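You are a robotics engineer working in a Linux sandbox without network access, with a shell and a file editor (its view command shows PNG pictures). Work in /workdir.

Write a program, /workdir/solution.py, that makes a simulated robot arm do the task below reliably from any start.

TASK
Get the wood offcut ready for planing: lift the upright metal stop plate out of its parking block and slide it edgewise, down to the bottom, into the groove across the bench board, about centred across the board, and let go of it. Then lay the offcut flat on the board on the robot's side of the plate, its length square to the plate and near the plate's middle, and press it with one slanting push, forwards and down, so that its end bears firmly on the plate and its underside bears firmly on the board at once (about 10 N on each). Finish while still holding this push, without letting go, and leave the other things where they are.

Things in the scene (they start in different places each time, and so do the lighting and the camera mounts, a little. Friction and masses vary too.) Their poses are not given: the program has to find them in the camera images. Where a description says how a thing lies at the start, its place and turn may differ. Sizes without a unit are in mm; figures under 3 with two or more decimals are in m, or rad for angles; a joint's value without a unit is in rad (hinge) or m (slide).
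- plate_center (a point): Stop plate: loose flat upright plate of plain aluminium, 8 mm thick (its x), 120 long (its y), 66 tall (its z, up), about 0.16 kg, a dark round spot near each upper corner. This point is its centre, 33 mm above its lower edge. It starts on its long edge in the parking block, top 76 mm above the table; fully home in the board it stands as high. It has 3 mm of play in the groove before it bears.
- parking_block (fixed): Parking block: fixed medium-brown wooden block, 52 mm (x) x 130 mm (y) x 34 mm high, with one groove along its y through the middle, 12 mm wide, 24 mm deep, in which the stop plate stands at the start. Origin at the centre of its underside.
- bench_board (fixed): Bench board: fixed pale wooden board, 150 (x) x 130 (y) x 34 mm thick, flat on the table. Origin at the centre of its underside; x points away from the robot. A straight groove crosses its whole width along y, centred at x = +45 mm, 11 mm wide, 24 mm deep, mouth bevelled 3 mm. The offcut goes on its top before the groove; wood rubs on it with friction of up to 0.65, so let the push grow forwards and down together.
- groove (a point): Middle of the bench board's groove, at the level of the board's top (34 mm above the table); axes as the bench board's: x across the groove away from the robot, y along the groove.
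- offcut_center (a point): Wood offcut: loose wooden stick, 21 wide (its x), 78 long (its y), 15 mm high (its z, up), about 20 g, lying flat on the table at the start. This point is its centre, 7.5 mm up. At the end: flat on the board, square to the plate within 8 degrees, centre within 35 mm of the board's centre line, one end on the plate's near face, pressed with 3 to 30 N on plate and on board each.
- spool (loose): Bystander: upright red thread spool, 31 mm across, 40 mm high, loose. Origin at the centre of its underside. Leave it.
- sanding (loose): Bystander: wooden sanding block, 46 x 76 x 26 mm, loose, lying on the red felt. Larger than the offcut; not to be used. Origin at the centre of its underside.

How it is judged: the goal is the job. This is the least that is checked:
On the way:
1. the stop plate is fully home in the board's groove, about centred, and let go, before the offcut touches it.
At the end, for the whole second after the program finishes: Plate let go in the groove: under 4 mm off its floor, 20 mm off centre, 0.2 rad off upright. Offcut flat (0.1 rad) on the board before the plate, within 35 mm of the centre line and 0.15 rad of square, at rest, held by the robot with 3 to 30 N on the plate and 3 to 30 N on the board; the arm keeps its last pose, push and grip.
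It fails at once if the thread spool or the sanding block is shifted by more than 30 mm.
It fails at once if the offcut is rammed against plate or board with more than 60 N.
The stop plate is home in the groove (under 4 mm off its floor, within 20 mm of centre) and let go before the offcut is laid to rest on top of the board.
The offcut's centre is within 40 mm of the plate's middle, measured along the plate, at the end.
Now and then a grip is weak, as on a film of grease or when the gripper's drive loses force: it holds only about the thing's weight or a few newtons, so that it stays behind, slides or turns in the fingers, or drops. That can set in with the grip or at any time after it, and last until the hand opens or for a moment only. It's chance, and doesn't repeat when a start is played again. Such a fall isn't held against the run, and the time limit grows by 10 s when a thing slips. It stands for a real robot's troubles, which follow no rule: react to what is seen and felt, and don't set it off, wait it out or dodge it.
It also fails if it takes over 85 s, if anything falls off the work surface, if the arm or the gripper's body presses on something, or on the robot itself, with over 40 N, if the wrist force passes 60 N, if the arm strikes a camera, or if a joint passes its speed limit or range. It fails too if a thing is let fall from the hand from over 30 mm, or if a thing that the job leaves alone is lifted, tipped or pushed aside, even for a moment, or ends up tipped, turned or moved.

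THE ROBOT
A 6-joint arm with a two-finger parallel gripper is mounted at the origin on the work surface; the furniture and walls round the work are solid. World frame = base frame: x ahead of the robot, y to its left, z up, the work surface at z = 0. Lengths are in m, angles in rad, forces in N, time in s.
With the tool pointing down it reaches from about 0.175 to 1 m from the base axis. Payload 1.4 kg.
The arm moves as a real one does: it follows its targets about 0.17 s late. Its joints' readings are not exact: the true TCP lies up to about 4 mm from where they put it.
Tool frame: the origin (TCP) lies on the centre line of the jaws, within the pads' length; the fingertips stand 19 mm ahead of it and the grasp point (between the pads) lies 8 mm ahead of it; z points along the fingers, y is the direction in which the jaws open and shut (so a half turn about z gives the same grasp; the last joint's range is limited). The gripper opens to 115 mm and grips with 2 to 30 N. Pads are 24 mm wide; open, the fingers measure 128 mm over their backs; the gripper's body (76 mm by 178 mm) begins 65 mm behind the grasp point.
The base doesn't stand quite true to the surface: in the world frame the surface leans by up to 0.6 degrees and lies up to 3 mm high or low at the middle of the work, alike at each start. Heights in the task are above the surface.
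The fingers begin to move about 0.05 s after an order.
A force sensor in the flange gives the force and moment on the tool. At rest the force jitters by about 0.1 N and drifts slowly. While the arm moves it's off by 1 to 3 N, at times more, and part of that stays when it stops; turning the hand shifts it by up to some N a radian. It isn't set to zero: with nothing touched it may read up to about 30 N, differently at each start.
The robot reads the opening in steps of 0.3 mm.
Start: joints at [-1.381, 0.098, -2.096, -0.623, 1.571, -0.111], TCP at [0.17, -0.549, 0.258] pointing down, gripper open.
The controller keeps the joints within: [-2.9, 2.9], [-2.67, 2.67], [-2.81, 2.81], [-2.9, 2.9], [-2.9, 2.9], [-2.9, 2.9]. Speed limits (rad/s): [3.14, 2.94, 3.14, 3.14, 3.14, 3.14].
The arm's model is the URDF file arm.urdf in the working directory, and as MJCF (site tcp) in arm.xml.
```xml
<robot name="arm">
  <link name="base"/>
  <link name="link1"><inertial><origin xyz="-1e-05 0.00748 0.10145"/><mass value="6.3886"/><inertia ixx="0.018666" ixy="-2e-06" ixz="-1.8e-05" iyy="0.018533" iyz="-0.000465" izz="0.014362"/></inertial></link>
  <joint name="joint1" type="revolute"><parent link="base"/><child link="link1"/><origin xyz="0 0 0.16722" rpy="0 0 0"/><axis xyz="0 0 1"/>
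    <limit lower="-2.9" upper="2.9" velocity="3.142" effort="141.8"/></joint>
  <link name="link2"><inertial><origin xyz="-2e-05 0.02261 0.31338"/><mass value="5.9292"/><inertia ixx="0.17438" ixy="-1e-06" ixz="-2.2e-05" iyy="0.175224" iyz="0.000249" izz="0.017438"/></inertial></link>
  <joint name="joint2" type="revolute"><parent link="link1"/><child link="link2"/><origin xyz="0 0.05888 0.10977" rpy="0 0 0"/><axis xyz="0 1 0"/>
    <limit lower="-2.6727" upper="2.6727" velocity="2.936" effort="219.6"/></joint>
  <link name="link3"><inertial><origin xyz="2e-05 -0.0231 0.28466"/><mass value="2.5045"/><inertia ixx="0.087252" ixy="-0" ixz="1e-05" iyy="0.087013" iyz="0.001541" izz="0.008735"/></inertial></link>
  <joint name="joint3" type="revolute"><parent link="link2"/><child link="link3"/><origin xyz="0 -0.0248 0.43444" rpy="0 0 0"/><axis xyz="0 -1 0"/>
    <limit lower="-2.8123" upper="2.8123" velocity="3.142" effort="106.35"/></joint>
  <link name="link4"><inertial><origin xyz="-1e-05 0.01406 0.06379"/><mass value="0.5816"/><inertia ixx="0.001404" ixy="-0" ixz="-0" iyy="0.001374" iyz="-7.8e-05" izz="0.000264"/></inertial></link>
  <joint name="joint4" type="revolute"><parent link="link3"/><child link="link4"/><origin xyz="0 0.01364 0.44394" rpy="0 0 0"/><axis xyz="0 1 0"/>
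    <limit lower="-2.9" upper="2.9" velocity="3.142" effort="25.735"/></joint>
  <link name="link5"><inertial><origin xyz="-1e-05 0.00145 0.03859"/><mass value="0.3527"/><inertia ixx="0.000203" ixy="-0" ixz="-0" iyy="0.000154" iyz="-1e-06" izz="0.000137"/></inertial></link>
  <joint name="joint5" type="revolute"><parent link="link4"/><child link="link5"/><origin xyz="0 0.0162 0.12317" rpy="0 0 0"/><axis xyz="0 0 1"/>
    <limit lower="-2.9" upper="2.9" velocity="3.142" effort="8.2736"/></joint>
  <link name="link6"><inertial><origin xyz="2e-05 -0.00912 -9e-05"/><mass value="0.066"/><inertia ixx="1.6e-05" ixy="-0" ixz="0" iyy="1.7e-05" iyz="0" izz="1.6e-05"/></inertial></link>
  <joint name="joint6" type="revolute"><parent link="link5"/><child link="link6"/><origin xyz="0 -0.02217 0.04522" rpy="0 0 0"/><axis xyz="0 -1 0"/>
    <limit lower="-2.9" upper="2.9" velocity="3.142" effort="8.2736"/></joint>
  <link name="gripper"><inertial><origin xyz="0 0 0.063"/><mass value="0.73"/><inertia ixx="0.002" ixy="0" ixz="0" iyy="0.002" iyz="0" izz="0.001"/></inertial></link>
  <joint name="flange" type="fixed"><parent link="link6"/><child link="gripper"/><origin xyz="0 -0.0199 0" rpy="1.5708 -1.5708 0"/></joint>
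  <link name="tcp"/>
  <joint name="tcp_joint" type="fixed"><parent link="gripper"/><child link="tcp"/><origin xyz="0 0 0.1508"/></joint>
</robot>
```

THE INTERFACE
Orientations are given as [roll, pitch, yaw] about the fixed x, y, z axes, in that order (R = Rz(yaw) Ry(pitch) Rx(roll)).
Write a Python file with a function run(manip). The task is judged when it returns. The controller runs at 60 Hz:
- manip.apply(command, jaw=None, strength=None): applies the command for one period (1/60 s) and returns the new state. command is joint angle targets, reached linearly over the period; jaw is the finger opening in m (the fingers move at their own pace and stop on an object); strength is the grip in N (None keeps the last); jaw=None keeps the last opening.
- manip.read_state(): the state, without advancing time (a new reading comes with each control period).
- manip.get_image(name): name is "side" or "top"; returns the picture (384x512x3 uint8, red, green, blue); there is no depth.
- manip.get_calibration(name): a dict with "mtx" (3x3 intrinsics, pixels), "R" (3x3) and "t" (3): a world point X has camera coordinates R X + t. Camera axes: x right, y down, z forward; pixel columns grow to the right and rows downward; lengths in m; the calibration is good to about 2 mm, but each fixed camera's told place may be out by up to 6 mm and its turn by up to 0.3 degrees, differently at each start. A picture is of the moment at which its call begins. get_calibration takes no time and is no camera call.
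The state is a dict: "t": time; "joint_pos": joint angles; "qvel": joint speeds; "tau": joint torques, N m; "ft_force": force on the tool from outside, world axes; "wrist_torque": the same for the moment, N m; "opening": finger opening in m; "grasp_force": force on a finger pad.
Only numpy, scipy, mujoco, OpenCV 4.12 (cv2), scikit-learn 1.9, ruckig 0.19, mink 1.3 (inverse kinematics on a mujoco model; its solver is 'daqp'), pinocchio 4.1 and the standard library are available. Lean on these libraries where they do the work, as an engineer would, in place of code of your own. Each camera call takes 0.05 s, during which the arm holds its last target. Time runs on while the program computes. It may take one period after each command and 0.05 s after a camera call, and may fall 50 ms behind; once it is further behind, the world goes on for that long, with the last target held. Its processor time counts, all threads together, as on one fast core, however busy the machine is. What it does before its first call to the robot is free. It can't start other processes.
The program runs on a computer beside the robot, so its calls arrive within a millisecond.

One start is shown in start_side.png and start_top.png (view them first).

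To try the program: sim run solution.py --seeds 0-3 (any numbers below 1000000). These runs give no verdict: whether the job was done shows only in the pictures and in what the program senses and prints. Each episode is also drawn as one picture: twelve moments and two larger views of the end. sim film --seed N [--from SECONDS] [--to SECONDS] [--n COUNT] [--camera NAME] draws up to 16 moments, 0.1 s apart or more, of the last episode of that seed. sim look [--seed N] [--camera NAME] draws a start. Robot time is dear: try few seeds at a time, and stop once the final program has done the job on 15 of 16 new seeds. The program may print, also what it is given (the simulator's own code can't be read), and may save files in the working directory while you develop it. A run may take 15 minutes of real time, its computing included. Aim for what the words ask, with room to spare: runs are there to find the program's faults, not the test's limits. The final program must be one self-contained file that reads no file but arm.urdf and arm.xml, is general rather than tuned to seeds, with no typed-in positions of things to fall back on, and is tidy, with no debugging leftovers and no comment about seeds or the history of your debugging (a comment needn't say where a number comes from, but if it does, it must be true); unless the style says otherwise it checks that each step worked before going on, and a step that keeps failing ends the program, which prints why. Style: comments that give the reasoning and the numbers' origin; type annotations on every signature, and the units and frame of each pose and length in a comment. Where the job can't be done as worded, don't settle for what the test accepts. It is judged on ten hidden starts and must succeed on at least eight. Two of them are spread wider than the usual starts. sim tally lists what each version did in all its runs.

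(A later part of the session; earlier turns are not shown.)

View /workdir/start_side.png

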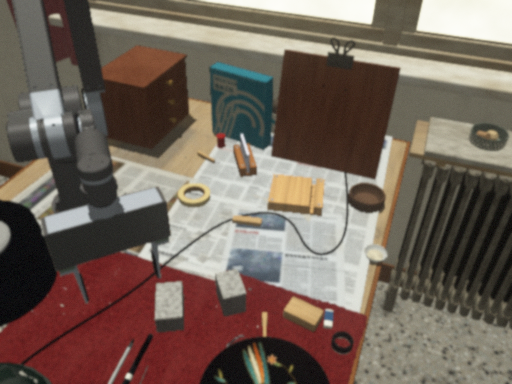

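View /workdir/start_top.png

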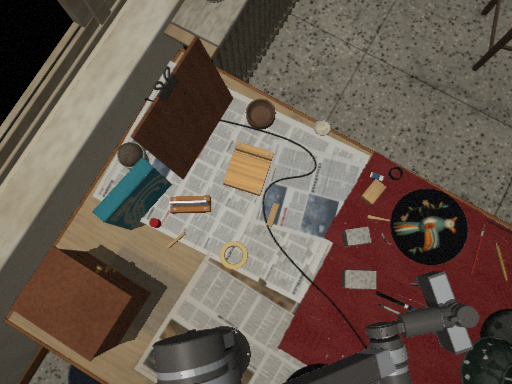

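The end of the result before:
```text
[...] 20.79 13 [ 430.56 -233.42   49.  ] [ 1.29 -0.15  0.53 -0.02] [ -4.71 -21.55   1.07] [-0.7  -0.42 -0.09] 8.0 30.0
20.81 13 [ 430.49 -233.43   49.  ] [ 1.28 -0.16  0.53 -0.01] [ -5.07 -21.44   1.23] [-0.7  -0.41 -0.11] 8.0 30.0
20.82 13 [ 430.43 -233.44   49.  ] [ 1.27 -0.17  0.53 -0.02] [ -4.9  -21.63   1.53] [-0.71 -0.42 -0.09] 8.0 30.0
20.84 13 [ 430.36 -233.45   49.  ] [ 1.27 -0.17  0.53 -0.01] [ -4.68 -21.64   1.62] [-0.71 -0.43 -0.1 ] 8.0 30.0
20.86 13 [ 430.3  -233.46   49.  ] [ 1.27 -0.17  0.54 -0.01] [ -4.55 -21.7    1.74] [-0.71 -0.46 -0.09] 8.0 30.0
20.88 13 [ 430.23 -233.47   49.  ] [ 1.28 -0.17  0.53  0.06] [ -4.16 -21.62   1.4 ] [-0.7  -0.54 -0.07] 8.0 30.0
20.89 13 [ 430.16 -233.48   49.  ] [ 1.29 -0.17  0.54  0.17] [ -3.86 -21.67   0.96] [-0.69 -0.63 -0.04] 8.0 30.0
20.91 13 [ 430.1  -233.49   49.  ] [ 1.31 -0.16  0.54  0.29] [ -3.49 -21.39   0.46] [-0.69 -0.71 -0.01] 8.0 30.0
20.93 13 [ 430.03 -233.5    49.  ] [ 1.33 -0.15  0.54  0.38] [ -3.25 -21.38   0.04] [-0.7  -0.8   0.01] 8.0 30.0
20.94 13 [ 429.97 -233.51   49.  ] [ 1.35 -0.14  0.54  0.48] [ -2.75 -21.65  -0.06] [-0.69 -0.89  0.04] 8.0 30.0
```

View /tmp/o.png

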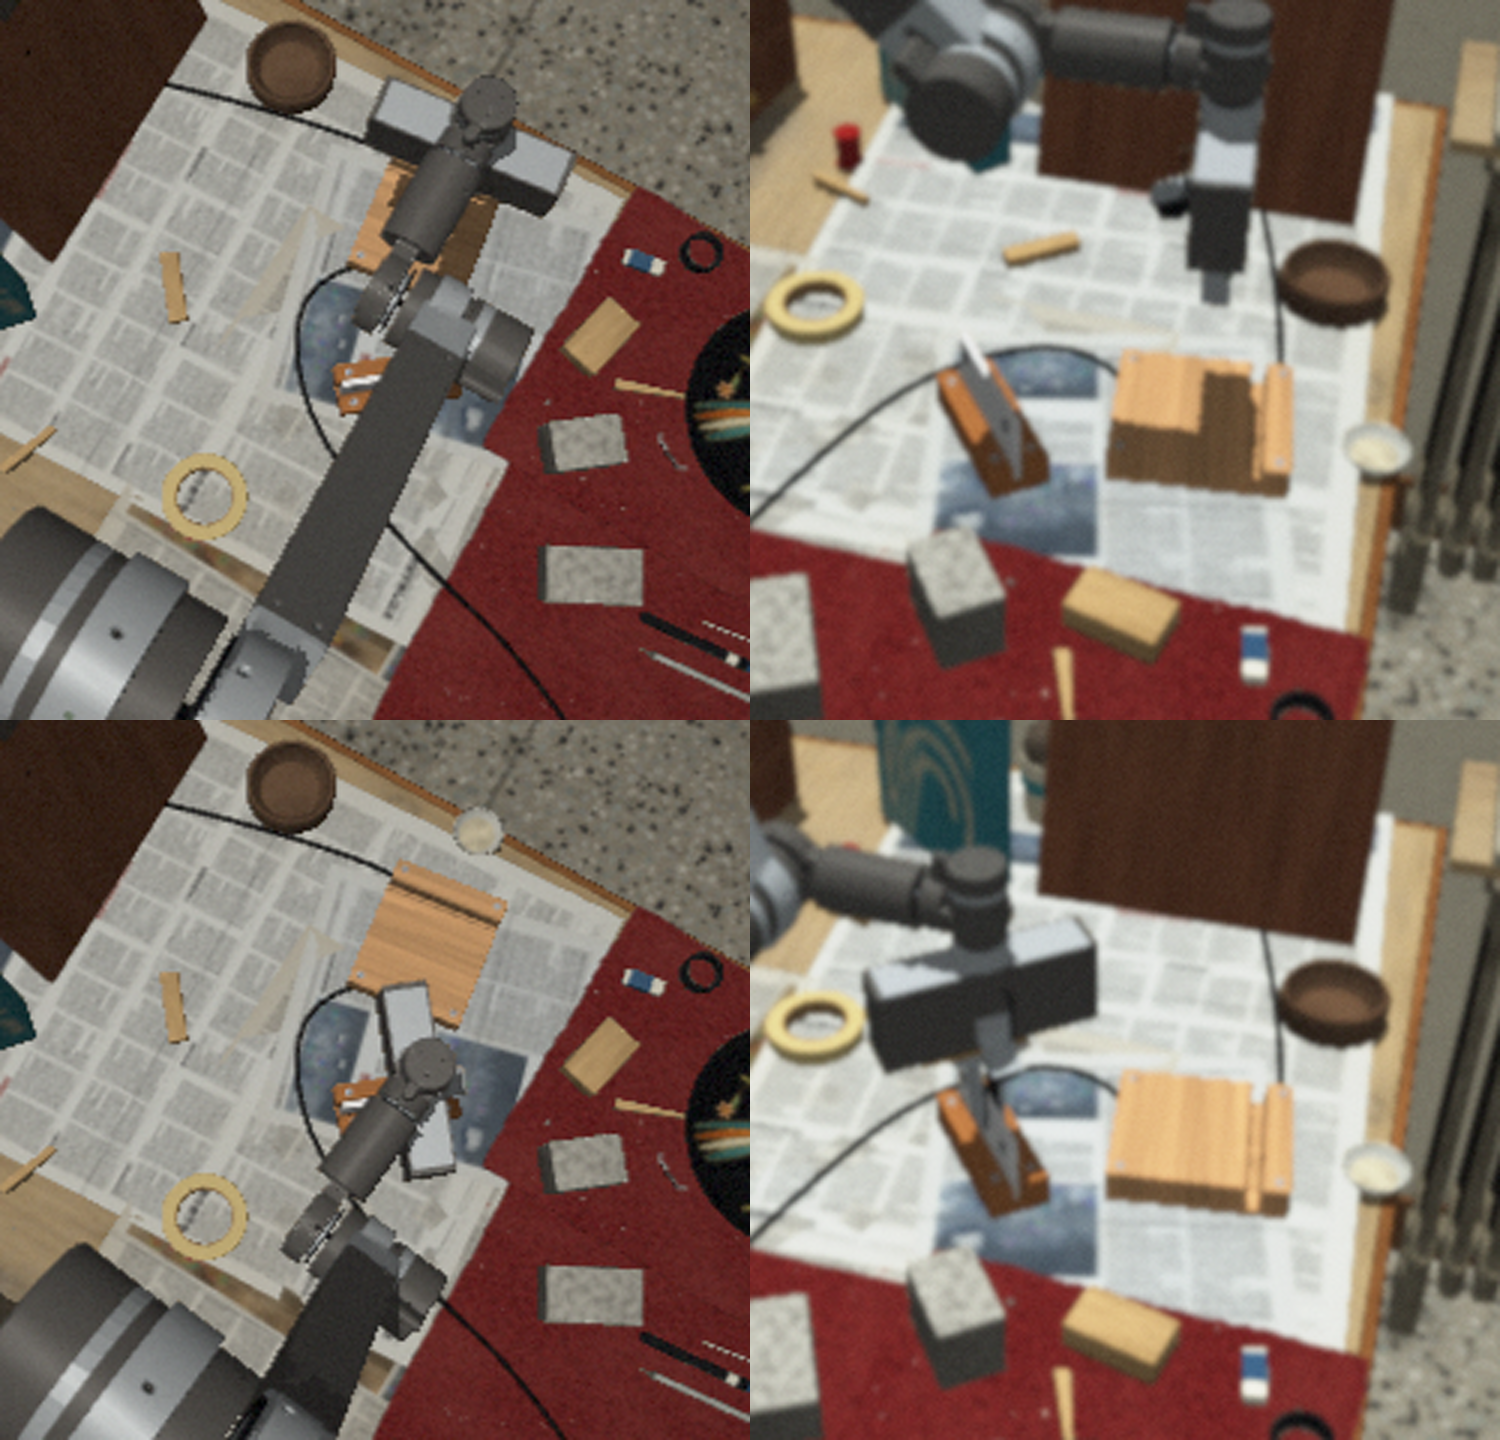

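```bash
cd /workdir; cat > solution.py <<'E'
"""Stand the stop plate in the bench board's groove and press the offcut against it.

The cameras place things to about 10 mm and the groove leaves 3 mm, so the cameras only
bring the hand near; the last millimetres are found by touch.

Units are m, rad, N and s throughout. Poses are in the world (base) frame:
  flat pose  [x, y, yaw] of a thing's own frame on the table or the board;
  hand pose  [x, y, z, yaw, pitch, roll] of the point between the fingertips. With
             pitch = roll = 0 the fingers point down and the jaws move square to `yaw`.
"""
from __future__ import annotations

from collections import deque
from dataclasses import dataclass
from typing import Any, Callable

import cv2
import mink
import mujoco
import numpy as np
import ruckig
from scipy.optimize import least_squares
from scipy.spatial.transform import Rotation
from scipy.special import ndtr

Array = np.ndarray

# Sizes (x, y, z in each thing's own frame, m), from the task description.
BOARD = np.array([0.150, 0.130, 0.034])
BLOCK = np.array([0.052, 0.130, 0.034])
PLATE = np.array([0.008, 0.120, 0.066])
OFFCUT = np.array([0.021, 0.078, 0.015])
GROOVE_X = 0.045        # m, groove's middle along the board's x
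GROOVE_WIDTH = 0.012    # m, the block's; the board's (11 mm, bevelled) looks alike
GROOVE_FLOOR = 0.010    # m above the table, in board and block
TIP_AHEAD = 0.019       # m from the TCP to the fingertips
DT = 1 / 60             # s, control period

UP = np.array([0.0, 0.0, 1.0])


class StepFailed(Exception):
    """A step's check failed; the message says what was seen or felt."""


def rot_z(yaw: float) -> Array:
    """Rotation matrix for a turn about the world's z."""
    c, s = np.cos(yaw), np.sin(yaw)
    return np.array([[c, -s, 0.0], [s, c, 0.0], [0.0, 0.0, 1.0]])


def to_world(pose: Array, local: list[float]) -> Array:
    """World point (m) of `local` (m, z above the table) in the frame of a flat pose."""
    return np.array([pose[0], pose[1], 0.0]) + rot_z(pose[2]) @ local


def hand_pose(point: Array, yaw: float, pitch: float = 0.0, roll: float = 0.0) -> Array:
    """Hand pose with the fingertips at a world point (m)."""
    return np.r_[point, yaw, pitch, roll]


def half_turn_near(angle: float, near: float) -> float:
    """`angle` changed by half turns, which leave a grasp alike, to lie closest to `near`."""
    return near + (angle - near + np.pi / 2) % np.pi - np.pi / 2


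# ------------------------------------------------------------------------------ seeing

# Stretch of desk that is searched (world x from, x to, y from, y to; m).
DESK = (0.20, 0.80, -0.45, 0.35)
# Pictures are compared in two colour differences and a little brightness: wood differs
# from newspaper in colour, while print and shadows differ mostly in brightness.
COLOUR_MIX = np.array([[1.0, 0.0, -1.0], [-0.5, 1.0, -0.5], [0.12, 0.12, 0.12]]).T
EDGE_BLUR = {"top": 0.6, "side": 1.1}   # px; the side camera's picture is the softer one
FLAT_STEP = np.array([0.001, 0.001, 0.01])  # m, m, rad: about equal motion in the picture


@dataclass
class Box:
    """A cuboid: world centre (m), rotation to the world, size (m), name of its colour."""
    centre: Array
    rot: Array
    size: Array
    material: str

    def corners(self) -> Array:
        """The eight corners in the world (m)."""
        signs = np.array(list(np.ndindex(2, 2, 2))) - 0.5
        return self.centre + (signs * self.size) @ self.rot.T


# A model turns parameters and the camera's world position into boxes, farthest first.
Model = Callable[[Array, Array], list[Box]]


class View:
    """One white-balanced picture and its camera."""

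    def __init__(self, manip: Any, name: str) -> None:
        calibration = manip.get_calibration(name)
        self.mtx, self.rot, self.t = (np.array(calibration[k], float) for k in ("mtx", "R", "t"))
        self.blur = EDGE_BLUR[name]
        self.rgb = np.mean([manip.get_image(name) for _ in range(2)], axis=0, dtype=np.float32)
        # Most of the desk is under newspaper, which serves as the grey card.
        desk = self.rectify(0.0, 0.01).reshape(-1, 3)
        grey = (np.ptp(desk, axis=1) < 0.2 * desk.max(axis=1)) & (desk.max(axis=1) > 60)
        self.rgb /= np.median(desk[grey], axis=0)

    @property
    def eye(self) -> Array:
        """The camera's place in the world (m)."""
        return -self.rot.T @ self.t

    def shift(self, offset: Array) -> None:
        """Move the camera, and so all that it sees, by a world offset (m)."""
        self.t = self.t - self.rot @ offset

    def project(self, points: Array) -> Array:
        """Pixels (column, row) of world points (m)."""
        rays = (points @ self.rot.T + self.t) @ self.mtx.T
        return rays[..., :2] / rays[..., 2:]

    def rectify(self, height: float, step: float) -> Array:
        """The desk's level `height` (m) as a picture: rows along x, columns along y."""
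        x, y = np.mgrid[DESK[0]:DESK[1]:step, DESK[2]:DESK[3]:step]
        pixels = self.project(np.stack([x, y, np.full_like(x, height)], -1)).astype(np.float32)
        return cv2.remap(self.rgb, pixels[..., 0], pixels[..., 1], cv2.INTER_LINEAR)

    def window(self, boxes: list[Box]) -> tuple[Array, Array]:
        """Pixels on and just round the boxes, and their mixed colours."""
        outline = self.project(np.vstack([box.corners() for box in boxes]))
        mask = np.zeros(self.rgb.shape[:2], np.uint8)
        cv2.fillConvexPoly(mask, cv2.convexHull(np.round(outline).astype(np.int32)), 1)
        rows, columns = np.nonzero(cv2.dilate(mask, np.ones((9, 9))))
        return np.c_[columns, rows].astype(float), self.rgb[rows, columns] @ COLOUR_MIX

    def coverage(self, boxes: list[Box], pixels: Array) -> dict[str, Array]:
        """Share of each pixel that each kind of face, and the background, takes up."""
        layers = {"background": np.ones(len(pixels))}
        eye = self.eye
        for box in boxes:
            faces = {}
            half = (box.rot * box.size / 2).T
            for axis in range(3):
                normal = box.rot[:, axis] * np.sign((eye - box.centre) @ box.rot[:, axis])
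                middle = box.centre + normal * box.size[axis] / 2
                a, b = half[axis - 1], half[axis - 2]
                quad = self.project(middle + np.array([-a - b, a - b, a + b, b - a]))
                inward = (np.roll(quad, -1, axis=0) - quad)[:, ::-1] * [-1, 1]
                inward /= np.linalg.norm(inward, axis=1, keepdims=True)
                inward *= np.sign(inward[0] @ (quad[2] - quad[0]))
                inside = ndtr((pixels @ inward.T - (inward * quad).sum(axis=1)) / self.blur)
                # Opposite edges bound a strip; this form holds for strips under a pixel wide.
                strips = np.maximum(inside[:, :2] + inside[:, 2:] - 1, 0)
                faces[f"{box.material}{axis}"] = strips.prod(axis=1) * ((eye - middle) @ normal > 0)
            clear = np.clip(1 - sum(faces.values()), 0, 1)
            layers = {name: share * clear for name, share in layers.items()}
            for name, share in faces.items():
                layers[name] = layers.get(name, 0) + share
        return dict(sorted(layers.items()))

    def mismatch(self, boxes: list[Box], window: tuple[Array, Array]) -> Array:
        """Drawn minus seen colours, each kind of face given the colour that suits it best."""
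        pixels, seen = window
        shares = np.stack(list(self.coverage(boxes, pixels).values()), axis=1)
        # The small ridge keeps hidden faces from making the system singular.
        gram = shares.T @ shares + 0.01 * np.eye(shares.shape[1])
        return (shares @ np.linalg.solve(gram, shares.T @ seen) - seen).ravel()


def woodness(rgb: Array) -> Array:
    """0..1 for white-balanced colours: saturated, yellow rather than red, and not dark."""
    red, green, blue = np.moveaxis(rgb, -1, 0)
    saturation = (red - blue) / (red + 0.05)
    yellow = (green - blue) / (np.abs(red - blue) + 0.05)
    return (np.clip((saturation - 0.1) / 0.25, 0, 1) * np.clip((yellow - 0.15) / 0.15, 0, 1)
            * np.clip((red - 0.2) / 0.15, 0, 1))


SEARCH_STEP = 0.003     # m, about one pixel of the top camera


def find_rectangle(likeness: Array, size: Array, slot: float = 0.0) -> tuple[Array, float]:
    """Flat pose and score (1 is perfect) of the best filled rectangle with an empty rim.

    `likeness` is a 0..1 map of the desk; a strip `slot` wide (m) along y is not counted.
    """
    reach = int(np.hypot(*size[:2]) / 2 / SEARCH_STEP) + 6
    u, v = np.mgrid[-reach:reach + 1, -reach:reach + 1] * SEARCH_STEP
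    best_pose, best_score = np.zeros(3), -np.inf
    for yaw in np.radians(np.arange(-90, 90, 5)):
        x, y = np.abs(u * np.cos(yaw) + v * np.sin(yaw)), np.abs(v * np.cos(yaw) - u * np.sin(yaw))
        outside = np.maximum(x - size[0] / 2, y - size[1] / 2) / SEARCH_STEP
        core = np.clip(-outside, 0, 1) * (x >= slot / 2)
        rim = (outside > 1) & (outside < 4)
        score = cv2.filter2D(likeness.astype(np.float32), -1, core / core.sum() - rim / rim.sum())
        row, column = np.unravel_index(score.argmax(), score.shape)
        if score[row, column] > best_score:
            best_score = float(score[row, column])
            best_pose = np.array([DESK[0] + row * SEARCH_STEP, DESK[2] + column * SEARCH_STEP, yaw])
    return best_pose, best_score


def fit(views: list[View], model: Model, guess: Array, step: Array) -> Array:
    """Parameters near `guess` at which the model looks most like the pictures."""
    windows = [view.window(model(guess, view.eye)) for view in views]

    def residual(change: Array) -> Array:
        return np.concatenate([view.mismatch(model(guess + change * step, view.eye), window)
                               for view, window in zip(views, windows)])

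    result = least_squares(residual, np.zeros(len(guess)), loss="soft_l1", f_scale=0.08,
                           x_scale=3.0, ftol=1e-4, max_nfev=12)
    return guess + result.x * step


def grooved(pose: Array, size: Array, groove_x: float, eye: Array, plate: list[Box]) -> list[Box]:
    """Boxes of a grooved piece of wood at a flat pose, and of what stands in its groove."""
    def slab(start: float, end: float, height: float, material: str) -> Box:
        return Box(to_world(pose, [(start + end) / 2, 0, height / 2]), rot_z(pose[2]),
                   np.array([end - start, size[1], height]), material)

    near, far = groove_x - GROOVE_WIDTH / 2, groove_x + GROOVE_WIDTH / 2
    back, front = slab(far, size[0] / 2, size[2], "wood"), slab(-size[0] / 2, near, size[2], "wood")
    if (eye - to_world(pose, [groove_x, 0, 0])) @ rot_z(pose[2])[:, 0] > 0:
        back, front = front, back
    return [slab(near, far, GROOVE_FLOOR, "floor"), back, *plate, front]


def standing_plate(pose: Array, groove_x: float, along: float = 0.0, lift: float = 0.0,
                   lean: float = 0.0) -> Box:
    """The plate in a groove: `along` (m) off centre, `lift` (m) off the floor, leaning (rad)."""
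    rot = rot_z(pose[2]) @ Rotation.from_euler("y", lean).as_matrix()
    pivot = to_world(pose, [groove_x, along, GROOVE_FLOOR + 0.012 + lift])  # half the depth up
    return Box(pivot + rot @ [0, 0, PLATE[2] / 2 - 0.012], rot, PLATE, "metal")


def board_model(pose: Array, eye: Array) -> list[Box]:
    """The empty board at a flat pose."""
    return grooved(pose, BOARD, GROOVE_X, eye, [])


def block_model(pose: Array, eye: Array) -> list[Box]:
    """The parking block at a flat pose, with the plate in it."""
    return grooved(pose, BLOCK, 0.0, eye, [standing_plate(pose, 0.0)])


def offcut_model(pose: Array, eye: Array) -> list[Box]:
    """The offcut at a flat pose on the table."""
    return [Box(to_world(pose, [0, 0, OFFCUT[2] / 2]), rot_z(pose[2]), OFFCUT, "wood")]


class Scene:
    """What the cameras know. Flat poses are in the world frame as the cameras see it."""

    def __init__(self, manip: Any) -> None:
        self.manip = manip
        self.shifts = {"top": np.zeros(3), "side": np.zeros(3)}  # m, world
        self.look()
        by_top = self.find_on_table("bench board", BOARD, board_model)
        by_side = by_top
        for _ in range(2):  # the second pass starts with its window on the board
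            by_side = fit([self.side], board_model, by_side, FLAT_STEP)
        # Each camera's error is nearly one shift over the whole work, so their mean is
        # better than either. The side camera sees y at a slant and counts less there.
        gap = np.r_[by_side[:2] - by_top[:2], 0.0]
        if np.linalg.norm(gap) > 0.035:
            raise StepFailed("the two cameras disagree about the bench board")
        to_mean = gap * [0.5, 0.35, 0.0]
        self.shifts = {"top": to_mean, "side": to_mean - gap}
        self.top.shift(self.shifts["top"])
        self.side.shift(self.shifts["side"])
        self.board = np.r_[by_top[:2] + to_mean[:2], (by_top[2] + by_side[2]) / 2]
        self.block = self.find_on_table("parking block", BLOCK, block_model, slot=0.02)

    def look(self) -> None:
        """Take new pictures."""
        self.top, self.side = View(self.manip, "top"), View(self.manip, "side")
        self.top.shift(self.shifts["top"])
        self.side.shift(self.shifts["side"])

    def find_on_table(self, name: str, size: Array, model: Model, slot: float = 0.0) -> Array:
        """Flat pose of a wooden thing in the top picture; its x points away from the robot."""
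        pose, score = find_rectangle(woodness(self.top.rectify(size[2], SEARCH_STEP)), size, slot)
        print(name,score)
        if score < 0.6:
            raise StepFailed(f"the {name} is not to be seen (score {score:.2f})")
        pose[2] = half_turn_near(pose[2], np.arctan2(pose[1], pose[0]))
        return fit([self.top], model, pose, FLAT_STEP)

    def plate_in(self, pose: Array, size: Array, groove_x: float) -> Array | None:
        """[along, lift, lean] (m, m, rad) of the plate in a groove; None if it is not there."""
        def model(place: Array, eye: Array) -> list[Box]:
            return grooved(pose, size, groove_x, eye, [standing_plate(pose, groove_x, *place)])

        top = self.top
        places = [np.array([along, 0.0, 0.0]) for along in np.arange(-0.056, 0.057, 0.008)]
        window = top.window(model(places[0], top.eye) + model(places[-1], top.eye))
        place = min(places, key=lambda p: np.sum(top.mismatch(model(p, top.eye), window) ** 2))
        place = fit([top, self.side], model, place, FLAT_STEP)
        # A plate that is really there hides the wood behind it and leaves the rest in sight.
        pixels = window[0]
        wood = woodness(top.rgb[pixels[:, 1].astype(int), pixels[:, 0].astype(int)])
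        with_plate = top.coverage(model(place, top.eye), pixels)
        behind = top.coverage(grooved(pose, size, groove_x, top.eye, []), pixels)["background"] < 0.1
        hidden = behind & (sum(with_plate[f"metal{axis}"] for axis in range(3)) > 0.8)
        shown = with_plate["wood2"] > 0.9
        print('plate_in',place,hidden.sum(),wood[hidden].mean(),wood[shown].mean())
        if hidden.sum() < 20 or wood[hidden].mean() > 0.3 or wood[shown].mean() < 0.7:
            return None
        return place


# ------------------------------------------------------------------------------ moving

BUMP_FORCE = 12.0   # N; well over the sensor's error in motion, well under the 40 N limit
TOUCH_FORCE = 3.0   # N; the sensor wanders by under 1 N in slow motion
TOUCH_SPEED = 0.006  # m/s; with the arm's lag a hard touch then peaks near 12 N
# Force control, m/s per N of error. The arm measured about 15 N/mm upright and 3 to 8 N/mm
# level, so both loops close at about 3 /s, which the 0.17 s lag allows.
GAIN_UPRIGHT = 0.0002
GAIN_LEVEL = 0.0005


def hand_rotation(pose: Array) -> Array:
    """Rotation from the tool frame to the world for a hand pose."""
    return Rotation.from_euler("ZYX", pose[3:]).as_matrix() * [1, -1, -1]


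class Arm:
    """Cartesian motion and touch. `goal` is the hand pose last ordered."""

    def __init__(self, manip: Any) -> None:
        model = mujoco.MjModel.from_xml_path("arm.xml")
        self.ordered, self.measured = mink.Configuration(model), mink.Configuration(model)
        self.task = mink.FrameTask("tcp", "site", position_cost=1.0, orientation_cost=1.0)
        self.limits = [mink.ConfigurationLimit(model)]
        self.manip = manip
        self.wrenches: deque[Array] = deque(maxlen=12)  # rows force, moment; tool frame
        self.bias = np.zeros((2, 3))
        self.held_width: float | None = None  # m; set while a thing should be in the hand
        self.sense(manip.read_state())
        self.ordered.update(self.measured.q)
        self.goal = hand_pose(self.tip, np.arctan2(self.rot[1, 0], self.rot[0, 0]))

    def sense(self, state: dict[str, Any]) -> None:
        """Take in a new state: `tip` (world, m) and `rot` follow from the joint readings."""
        self.now, self.opening = state["t"], state["opening"]
        self.measured.update(np.array(state["joint_pos"]))
        tcp = self.measured.get_transform_frame_to_world("tcp", "site")
        self.rot = tcp.rotation().as_matrix()
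        self.tip = tcp.translation() + TIP_AHEAD * self.rot[:, 2]
        # The sensor's bias turns with the hand, so it is taken off in the tool frame.
        self.wrenches.append(np.array([state["ft_force"], state["wrist_torque"]]) @ self.rot)
        self.force, self.moment = (np.mean(list(self.wrenches)[-2:], axis=0) - self.bias) @ self.rot.T

    def step(self, goal: Array, jaw: float | None = None, strength: float | None = None) -> None:
        """Order a hand pose for one period."""
        rot = hand_rotation(goal)
        self.task.set_target(mink.SE3.from_rotation_and_translation(
            mink.SO3.from_matrix(rot), goal[:3] - TIP_AHEAD * rot[:, 2]))
        for _ in range(2):
            change = mink.solve_ik(self.ordered, [self.task], 1.0, "daqp", 1e-9, limits=self.limits)
            self.ordered.integrate_inplace(change, 1.0)
        self.goal = goal.copy()
        self.sense(self.manip.apply(self.ordered.q, jaw, strength))
        if self.held_width is not None and self.opening < self.held_width / 2:
            self.held_width = None
            raise StepFailed("the hand is empty: the thing slipped out")

    def creep(self, velocity: Array, yaw_rate: float = 0.0) -> None:
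        """Move the goal at a world velocity (m/s, rad/s) for one period."""
        self.step(self.goal + np.r_[velocity, yaw_rate, 0.0, 0.0] * DT)

    def wait(self, seconds: float) -> None:
        """Hold the goal."""
        for _ in range(round(seconds / DT)):
            self.step(self.goal)

    def tare(self) -> None:
        """Let the arm come to rest and take the reading as zero. Nothing may be touched."""
        self.wait(0.45)
        self.bias = np.mean(self.wrenches, axis=0)

    def move(self, goal: Array, speed: float = 0.45, acceleration: float = 1.2) -> None:
        """Go straight to a hand pose (m/s, m/s^2); stop and back off if something is struck."""
        request = ruckig.InputParameter(6)
        request.current_position, request.target_position = self.goal, goal
        request.max_velocity = [speed] * 3 + [1.5] * 3
        request.max_acceleration = [acceleration] * 3 + [3 * acceleration] * 3
        request.max_jerk = [8 * a for a in request.max_acceleration]
        request.synchronization = ruckig.Synchronization.Phase
        path = ruckig.Trajectory(6)
        ruckig.Ruckig(6).calculate(request, path)
        heading = goal[:3] - self.goal[:3]
        allowed = BUMP_FORCE + np.linalg.norm(self.force)
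        passed = [self.goal]
        for time in np.arange(DT, path.duration + DT, DT):
            passed.append(np.array(path.at_time(min(time, path.duration))[0]))
            self.step(passed[-1])
            if np.linalg.norm(self.force) > allowed and self.force @ heading < 0:
                for pose in passed[:-20:-2]:  # back by 0.3 s of the way: more than the lag
                    self.step(pose)
                raise StepFailed("the hand struck something")

    def move_by(self, offset: Array, speed: float = 0.15, acceleration: float = 0.6) -> None:
        """Shift the hand by a world offset (m)."""
        self.move(self.goal + np.r_[offset, 0.0, 0.0, 0.0], speed, acceleration)

    def move_to_height(self, height: float, speed: float = 0.15, acceleration: float = 0.6) -> None:
        """Go straight up or down until the fingertips are at world z = `height` (m)."""
        self.move_by(UP * (height - self.goal[2]), speed, acceleration)

    def touch(self, direction: Array, distance: float, speed: float = TOUCH_SPEED,
              force: float = TOUCH_FORCE) -> Array | None:
        """Feel along a world direction; the fingertips' place (m) at contact, or None."""
        steps = round(distance / speed / DT)
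        for count in range(steps + 12):  # 12 periods more let the lagging arm catch up
            if count > 0 and -self.force @ direction > force:
                contact = self.tip
                # The goal runs ahead of the arm; take that lead back before it becomes force.
                lead = (self.goal[:3] - contact) @ direction
                self.step(self.goal - np.r_[direction * lead, 0.0, 0.0, 0.0])
                return contact
            self.creep(direction * speed * (count < steps))
        return None

    def set_jaws(self, width: float, strength: float = 30.0) -> None:
        """Order an opening (m) and a grip (N), and wait until the fingers have stopped."""
        self.step(self.goal, width, strength)
        recent = deque([self.opening], maxlen=9)  # 0.15 s, three times the fingers' delay
        for _ in range(120):
            self.step(self.goal)
            recent.append(self.opening)
            if len(recent) == recent.maxlen and np.ptp(recent) < 0.0004:
                return

    def grip(self, width: float, name: str) -> None:
        """Close on a thing `width` (m) thick, gently first, and check that it is there."""
        self.set_jaws(0.0, 5.0)
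        self.set_jaws(0.0, 30.0)
        if abs(self.opening - width) > 0.0025:
            raise StepFailed(f"the jaws closed to {self.opening * 1e3:.1f} mm, not on the {name}")
        self.held_width = width

    def release(self, width: float) -> None:
        """Open to `width` (m)."""
        self.held_width = None
        self.set_jaws(width)


# ------------------------------------------------------------------------------ the job

TRAVEL_Z = 0.11     # m, fingertips; clears the standing plate (76 mm) by over 30 mm
PLATE_GRIP_Z = 0.008  # m, fingertips over the wood's top: 34 mm of plate between the fingers
OFFCUT_GRIP_Z = 0.004  # m, fingertips over the offcut's underside, so only the offcut bears
HEIGHT_DOUBT = 0.008  # m; the surface's lean and height and the arm's error together
PUSH = 11.5         # N each way: the 10 N asked for, and a little that friction takes up
ATTEMPTS = 4


class Job:
    """The steps of the task, each checked."""

    def __init__(self, manip: Any) -> None:
        self.arm = Arm(manip)
        self.lookout = self.arm.goal.copy()  # at its start the arm hides nothing of the work
        self.scene = Scene(manip)
        self.offset = np.zeros(3)   # m, world: where the arm finds things minus where they are seen
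        self.board_top = BOARD[2]   # m, world z by the arm's readings
        self.forward = rot_z(self.scene.board[2])[:, 0]  # the board's x in the world
        self.arm.tare()

    def say(self, text: str) -> None:
        """Report progress."""
        print(f"{self.arm.now:5.1f} s  {text}")

    def over(self, pose: Array, x: float, y: float, height: float) -> Array:
        """World point (m) for the arm: (x, y) in a seen thing's frame, at world z = `height`."""
        return to_world(pose, [x, y, height]) + self.offset

    def travel(self, point: Array, yaw: float, jaw: float) -> None:
        """Take the empty hand up, across and down to a world point (m)."""
        arm = self.arm
        if arm.goal[2] < TRAVEL_Z:
            arm.move_to_height(TRAVEL_Z, 0.3, 1.2)
        arm.step(arm.goal, jaw, 30.0)
        arm.move(hand_pose(np.r_[point[:2], TRAVEL_Z], yaw))
        arm.move_to_height(point[2], 0.2, 0.8)

    def look(self) -> None:
        """Take the arm out of the way and take new pictures."""
        arm = self.arm
        if arm.goal[2] < TRAVEL_Z:
            arm.move_to_height(TRAVEL_Z, 0.3, 1.2)
        arm.move(self.lookout, 0.55, 1.5)
        arm.wait(0.15)
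        self.scene.look()

    def feel_board_top(self) -> None:
        """Find the board's height where the offcut will lie."""
        board = self.scene.board
        self.travel(self.over(board, 0.0, 0.0, BOARD[2] + HEIGHT_DOUBT), board[2] - np.pi / 2, 0.02)
        self.arm.tare()
        contact = self.arm.touch(-UP, 2 * HEIGHT_DOUBT)
        if contact is None:
            raise StepFailed("the board is not under the fingers")
        self.board_top = contact[2]
        self.say(f"board's top felt at {self.board_top * 1e3:.1f} mm")

    def feel_block(self) -> None:
        """Measure the cameras' error across the grooves by closing the jaws on the block.

        The jaws move together, so they stop as soon as one of them meets the fixed block:
        the spare opening is twice the hand's offset, and the force tells to which side.
        """
        arm, block = self.arm, self.scene.block
        across = rot_z(block[2])[:, 0]
        self.travel(self.over(block, 0.0, 0.0, self.board_top + HEIGHT_DOUBT),
                    block[2] - np.pi / 2, BLOCK[0] + 0.026)
        arm.tare()
        if arm.touch(-UP, HEIGHT_DOUBT + 0.009, speed=0.012) is not None:
            raise StepFailed("a finger came down on something beside the parking block")
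        arm.set_jaws(0.0, 3.0)
        spare = (arm.opening - BLOCK[0]) / 2
        if spare < -0.002:
            raise StepFailed("the jaws did not meet the parking block")
        middle = arm.tip + across * max(spare, 0.0) * np.sign(arm.force @ across)
        print('spare',spare,arm.force@across)
        self.offset = across * ((middle - to_world(block, [0, 0, 0])) @ across)
        self.say(f"parking block felt {self.offset @ across * 1e3:+.1f} mm from where it is seen")
        arm.release(arm.opening + 0.008)
        arm.move_to_height(self.board_top + PLATE_GRIP_Z)

    def lift_plate(self, pose: Array, groove_x: float, along: float) -> None:
        """Grip the plate's middle, `along` (m) off the centre of a groove, and lift it clear."""
        arm = self.arm
        grip = hand_pose(self.over(pose, groove_x, along, self.board_top + PLATE_GRIP_Z),
                         pose[2] - np.pi / 2)
        if np.linalg.norm(arm.goal[:3] - grip[:3]) > 0.02:
            self.travel(grip[:3], grip[3], 0.04)
        arm.move(grip, 0.1, 0.6)
        arm.tare()
        arm.grip(PLATE[0], "plate")
        # 24 mm out of the groove, and 30 mm more in case it sags or turns in the fingers.
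        arm.move_by(UP * 0.054, 0.1, 0.4)

    def lower_plate(self, speed: float = 0.01) -> None:
        """Lower the plate until it stops, giving way sideways and in yaw to the groove's walls."""
        arm = self.arm
        lowest = self.board_top + 0.002  # the fingertips stay off the board
        heights: deque[float] = deque(maxlen=50)
        touched_at, deadline = -np.inf, arm.now + 12.0
        while arm.tip[2] > lowest and arm.now < deadline:
            if arm.force[2] > TOUCH_FORCE:
                if arm.now - touched_at > 0.3:
                    arm.step(np.r_[arm.goal[:2], arm.tip[2], arm.goal[3:]])
                touched_at = arm.now
            if arm.now - touched_at > 0.3:
                heights.clear()
                sink = speed
            else:
                heights.append(arm.tip[2])
                if len(heights) == heights.maxlen and heights[0] - heights[-1] < 0.0004:
                    return
                sink = 1.5 * GAIN_UPRIGHT * (8.0 - arm.force[2])
            sideways = arm.force @ self.forward
            sideways -= np.clip(sideways, -0.7, 0.7)
            twist = arm.moment[2] - np.clip(arm.moment[2], -0.04, 0.04)
            arm.creep(2 * GAIN_LEVEL * sideways * self.forward - sink * UP, 0.06 * twist)

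    def feel_groove(self) -> Array | None:
        """Middle (world, m) between the walls either side of the plate; None if there are none."""
        arm = self.arm
        arm.move_to_height(arm.tip[2] + 0.0025, 0.02)
        arm.wait(0.2)
        # The play is 3 mm; the rest is for the arm's dead band and give.
        far = arm.touch(self.forward, 0.0065, force=4.0)
        if far is None:
            return None
        near = arm.touch(-self.forward, 0.008, force=4.0)
        print('walls',None if near is None else (far-near)@self.forward)
        return None if near is None else (far + near) / 2

    def seat_plate(self) -> None:
        """Carry the plate to the groove, slide it to the bottom and let go."""
        arm, board = self.arm, self.scene.board
        aim = self.over(board, GROOVE_X, 0.0, arm.goal[2])
        arm.move(hand_pose(aim, board[2] - np.pi / 2), 0.35, 0.7)
        arm.tare()
        # The bevelled mouth catches the plate within 4.5 mm, so tries 5 mm apart leave no gap.
        for shift in (0.0, 0.005, -0.005, 0.010, -0.010):
            arm.move(hand_pose(np.r_[(aim + shift * self.forward)[:2], arm.goal[2]], arm.goal[3]), 0.02)
            self.lower_plate()
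            print('stopped',arm.tip[2]-self.board_top,arm.force,arm.goal[3]-(board[2]-np.pi/2))
            middle = self.feel_groove()
            if middle is not None:
                break
            self.say("the plate missed the groove; trying beside")
        else:
            raise StepFailed("the groove was not found")
        error = (middle - aim) @ self.forward
        self.offset = self.offset + error * self.forward
        self.say(f"groove felt {error * 1e3:+.1f} mm from the aim")
        arm.move_by(self.forward * ((middle - arm.goal[:3]) @ self.forward), 0.02)
        self.set_down(self.board_top + PLATE_GRIP_Z)
        arm.release(0.03)

    def set_down(self, height: float) -> None:
        """Lower the fingertips to world z = `height` (m) with a loose grip.

        A thing that has sagged or turned in the fingers is thus laid flat by what is under
        it, and does not fall when the hand opens.
        """
        arm = self.arm
        if arm.touch(-UP, max(arm.goal[2] - height, 0.0) + 0.002) is None or arm.tip[2] < height + 0.003:
            return
        self.say("it has moved in the fingers; easing it flat")
        arm.set_jaws(0.0, 2.0)
        arm.touch(-UP, arm.goal[2] - height, speed=0.01, force=BUMP_FORCE)

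    def place_plate(self) -> None:
        """Move the plate from wherever it stands until the cameras see it home."""
        scene = self.scene
        source = (scene.block, 0.0, 0.0)
        for _ in range(ATTEMPTS):
            try:
                self.lift_plate(*source)
                self.seat_plate()
            except StepFailed as failure:
                self.say(str(failure))
                self.arm.release(0.03)
            self.look()
            place = scene.plate_in(scene.board, BOARD, GROOVE_X)
            if place is not None:
                self.say(f"plate seen {place[0] * 1e3:+.1f} mm off centre, {place[1] * 1e3:+.1f} mm up")
                if abs(place[0]) < 0.010 and place[1] < 0.004:
                    return
                source = (scene.board, GROOVE_X, place[0])
                continue
            place = scene.plate_in(scene.block, BLOCK, 0.0)
            if place is None:
                raise StepFailed("the plate stands in neither groove")
            source = (scene.block, 0.0, place[0])
        raise StepFailed(f"the plate is not home after {ATTEMPTS} attempts")

    def lift_offcut(self, pose: Array, level: float) -> None:
        """Grip the offcut at a flat pose on a surface near world z = `level` (m) and lift it."""
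        arm = self.arm
        yaw = half_turn_near(pose[2] + np.pi / 2, self.scene.board[2])
        self.travel(self.over(pose, 0.0, 0.0, level + OFFCUT[2] + 0.007), yaw, 0.046)
        arm.tare()
        contact = arm.touch(-UP, OFFCUT[2], speed=0.012)
        if contact is None:
            contact = arm.touch(-UP, 2 * HEIGHT_DOUBT)
        if contact is None or contact[2] > level + HEIGHT_DOUBT:
            raise StepFailed("the fingers did not reach the surface beside the offcut")
        print('table',contact[2]-level)
        arm.move_to_height(contact[2] + OFFCUT_GRIP_Z, 0.03)
        arm.wait(0.3)
        print('grip h',arm.tip[2]-contact[2])
        arm.grip(OFFCUT[0], "offcut")
        arm.move_to_height(0.09)

    def lay_offcut(self) -> None:
        """Lay the offcut on the board, its end 15 mm short of the plate."""
        arm, board = self.arm, self.scene.board
        x = GROOVE_X - PLATE[0] / 2 - OFFCUT[1] / 2 - 0.015
        arm.move(hand_pose(self.over(board, x, 0.0, arm.goal[2]), board[2]), 0.35, 0.7)
        arm.move_to_height(self.board_top + OFFCUT_GRIP_Z + 0.012, 0.04)
        arm.tare()
        self.set_down(self.board_top + OFFCUT_GRIP_Z)
        print('laid',arm.tip[2]-self.board_top)
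        arm.set_jaws(0.0, 30.0)

    def push_forces(self) -> Array:
        """The hand's push [forwards, down] (N)."""
        return np.array([-self.arm.force @ self.forward, self.arm.force[2]])

    def push_state(self) -> None:
        """Check by the hand's place that it is the offcut that bears, not the fingers."""
        arm = self.arm
        if arm.tip[2] < self.board_top + OFFCUT_GRIP_Z - 0.0025:
            raise StepFailed("the fingers slid down the offcut")
        face = self.over(self.scene.board, GROOVE_X - PLATE[0] / 2, 0.0, 0.0)
        if (face - arm.tip) @ self.forward < OFFCUT[1] / 2 - 0.017:
            raise StepFailed("the fingers slid along the offcut")

    def press_offcut(self) -> None:
        """Slide the offcut up to the plate, then let the push grow forwards and down together."""
        arm = self.arm
        sideways = np.cross(UP, self.forward)

        def regulate(target: Array, advance: float | None = None) -> None:
            ahead, down = target - self.push_forces()
            advance = GAIN_LEVEL * ahead if advance is None else advance
            arm.creep(advance * self.forward - GAIN_UPRIGHT * down * UP
                      + GAIN_LEVEL * (arm.force @ sideways) * sideways)
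            self.push_state()

        light = np.array([4.0, 2.0])
        deadline = arm.now + 10.0
        # Bearing on the plate is told from rubbing on the board by friction's limit, 0.65.
        while self.push_forces() @ [1.0, -0.65] < TOUCH_FORCE:
            regulate(light, TOUCH_SPEED)
            if arm.now > deadline:
                raise StepFailed("the offcut did not reach the plate")
        print('bear',arm.now,self.push_forces())
        for share in np.linspace(0.0, 1.0, round(1.2 / DT)):
            regulate(light + share * (PUSH - light))
        # The arm goes on creeping under a fixed order, so the push must also hold unregulated.
        for _ in range(ATTEMPTS):
            for _ in range(round(1.0 / DT)):
                regulate(np.full(2, PUSH))
            errors = []
            for _ in range(round(0.8 / DT)):
                arm.step(arm.goal)
                self.push_state()
                errors.append(self.push_forces() - PUSH)
            if np.abs(errors).max() < 2.5:
                ahead, down = self.push_forces()
                face = self.over(self.scene.board, GROOVE_X - PLATE[0] / 2, 0.0, 0.0)
                print('end',arm.tip[2]-self.board_top,(face - arm.tip) @ self.forward,arm.force@sideways)
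                self.say(f"holding {ahead:.1f} N forwards and {down:.1f} N down")
                return
        raise StepFailed("the push does not hold steady")

    def place_offcut(self) -> None:
        """Fetch the offcut from wherever it lies until it is pressed home."""
        for _ in range(ATTEMPTS):
            pose = self.scene.find_on_table("offcut", OFFCUT, offcut_model)
            try:
                self.lift_offcut(pose, self.board_top - BOARD[2])
                self.lay_offcut()
                self.press_offcut()
                return
            except StepFailed as failure:
                self.say(str(failure))
                self.arm.release(0.04)
            self.look()
        raise StepFailed(f"the offcut is not pressed home after {ATTEMPTS} attempts")


def run(manip: Any) -> None:
    """Do the job, or print why it was given up."""
    try:
        job = Job(manip)
        job.feel_board_top()
        job.feel_block()
        job.place_plate()
        job.place_offcut()
    except StepFailed as failure:
        print(f"Giving up: {failure}")
E
cat > dev/wrap.py <<'E'

_run=run
class _Rec:
    def __init__(s,m): s.m=m;s.log=[];s.ims=[];s.t=0
    def read_state(s): return s.m.read_state()
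    def get_calibration(s,n): return s.m.get_calibration(n)
    def get_image(s,n):
        i=s.m.get_image(n);s.ims.append((s.t,n,i));return i
    def apply(s,q,j=None,st=None):
        r=s.m.apply(q,j,st);s.t=r['t'];return r
def run(manip):
    import pickle,time
    R=_Rec(manip);L=[];old=Arm.sense
    def sense(self,st):
        old(self,st)
        if hasattr(self,'goal'):L.append(np.r_[st['t'],self.goal,self.tip,self.force,self.moment,st['opening'],st['grasp_force'],self.held_width or 0])
    Arm.sense=sense
    try:_run(R)
    finally:
        L=np.array(L);name='run_%d'%(time.time()*1000%1e8)
        pickle.dump(dict(log=L,ims=R.ims,cal={n:manip.get_calibration(n) for n in('top','side')}),open('/workdir/data/%s.pkl'%name,'wb'))
        w=L[(L[:,18]>0)&(L[:,17]<25)]
        print(name,'weak:',[(round(g[0,0],2),round(g[-1,0],2),round(g[:,17].min(),1),g[0,18]) for g in np.split(w,np.nonzero(np.diff(w[:,0])>.3)[0]+1) if len(g)])
E
cat > dev/go.sh <<'E'
cd /workdir; cat solution.py ${2:-/dev/null} dev/wrap.py > dev/logged.py; sim run dev/logged.py --seeds $1 | sed 's/np.float64//g'
E
cat > dev/show.py <<'E'
import pickle,numpy as np,sys
L=pickle.load(open('/workdir/data/%s.pkl'%sys.argv[1],'rb'))['log'];np.set_printoptions(precision=1,suppress=True,linewidth=200)
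a,b,n=map(float,sys.argv[2:5])
for r in L[(L[:,0]>a)&(L[:,0]<b)][::int(n)]:print('%.2f'%r[0],r[7:10]*1e3,(r[1:4]-r[7:10])*1e3,'%.3f'%r[4],'F',r[10:13],'M',r[13:16]*100,'%.1f %.1f'%(r[16]*1e3,r[17]))
E
time bash dev/go.sh 0-2
```

```text
seed 0: ran (48.66 s, 0.74 s of it while the program computed)
  peaks (forces smoothed over 0.04 s; joint_speed as a share of its limit): {'wrist_N': 18.14, 'joint_speed': 0.59}
  printed:
    bench board 0.9575695991516113
    parking block 0.9373232126235962
      5.6 s  board's top felt at 32.2 mm
    spare 0.0001580000000000019 -2.416392354984577
     10.4 s  parking block felt -0.3 mm from where it is seen
    stopped 0.006726707967726044 [ 1.1816196  -0.05638946  4.07393635] 0.008272366665624142
    walls 0.003121214506696639
     24.1 s  groove felt -1.6 mm from the aim
    plate_in [-2.54071533e-05 -3.70318463e-04  1.30574371e-02] 226 0.0 0.990338
     27.6 s  plate seen -0.0 mm off centre, -0.4 mm up
    offcut 0.9502028822898865
    table 0.00251427558836902
    grip h 0.004037512101237286
    laid 0.004036633047020156
    bear 44.3583 [8.4321655  7.73306158]
    end 0.003855742733103025 0.035971722174595856 -0.026753184414577396
     47.4 s  holding 12.6 N forwards and 11.4 N down
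    run_18416326 weak: []
seed 1: ran (44.65 s, 0.95 s of it while the program computed)
  peaks (forces smoothed over 0.04 s; joint_speed as a share of its limit): {'wrist_N': 13.44, 'joint_speed': 0.57}
  printed:
    bench board 0.9717617034912109
    parking block 0.9368852972984314
      5.4 s  board's top felt at 33.0 mm
    spare -1.4999999999980307e-06 3.919242726498098
     10.2 s  parking block felt +0.7 mm from where it is seen
    stopped 0.007589066180049876 [ 1.23750174 -1.23062828  3.46722016] 0.002788965911367125
    walls 0.0023693533604529824
     23.3 s  groove felt -0.5 mm from the aim
    plate_in [-3.06675500e-03 -2.28369117e-05  1.31340877e-02] 210 0.0006296968 0.9905041
     26.7 s  plate seen -3.1 mm off centre, -0.0 mm up
    offcut 0.963653028011322
     29.1 s  the hand struck something
    offcut 0.9634076356887817
     33.3 s  the hand struck something
    offcut 0.9641475081443787
     37.2 s  the hand struck something
    offcut 0.9644737243652344
     41.1 s  the hand struck something
    Giving up: the offcut is not pressed home after 4 attempts
    run_18417368 weak: []
seed 2: ran (59.87 s, 0.73 s of it while the program computed)
  peaks (forces smoothed over 0.04 s; joint_speed as a share of its limit): {'wrist_N': 39.81, 'joint_speed': 0.66}
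  printed:
    bench board 0.961742103099823
    parking block 0.904562771320343
      5.4 s  board's top felt at 33.1 mm
    spare 0.0041455 -5.710662326992724
     10.1 s  parking block felt -4.6 mm from where it is seen
    stopped 0.006818177412164152 [ 1.59914558 -0.15117787  3.80791108] 0.007319565614860357
    walls 0.0031196518560434646
     23.7 s  groove felt -0.9 mm from the aim
    plate_in [-0.00248344 -0.00029198  0.00518198] 197 0.0 0.99036396
     27.1 s  plate seen -2.5 mm off centre, -0.3 mm up
    offcut 0.9805569648742676
    table 0.0018208548409031876
    grip h 0.004064801045968538
     34.8 s  the hand is empty: the thing slipped out
    offcut 0.9750201106071472
    table 0.001840904149447667
    grip h 0.004065242866914957
    laid 0.0039364705694317145
    bear 53.7667 [11.34417057 12.20865047]
    end 0.0038044751606901087 0.037544760241797294 -0.28845990682298384
     58.6 s  holding 12.4 N forwards and 9.4 N down
    run_18424266 weak: [((34.34), (34.78), (0.0), (0.021))]
seed 0 drawn, picture: /workdir/pics/film_16_0.png
seed 1 drawn, picture: /workdir/pics/film_16_1.png
seed 2 drawn, picture: /workdir/pics/film_16_2.png
3 run

real	0m37.134s
user	0m0.019s
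sys	0m0.019s
```

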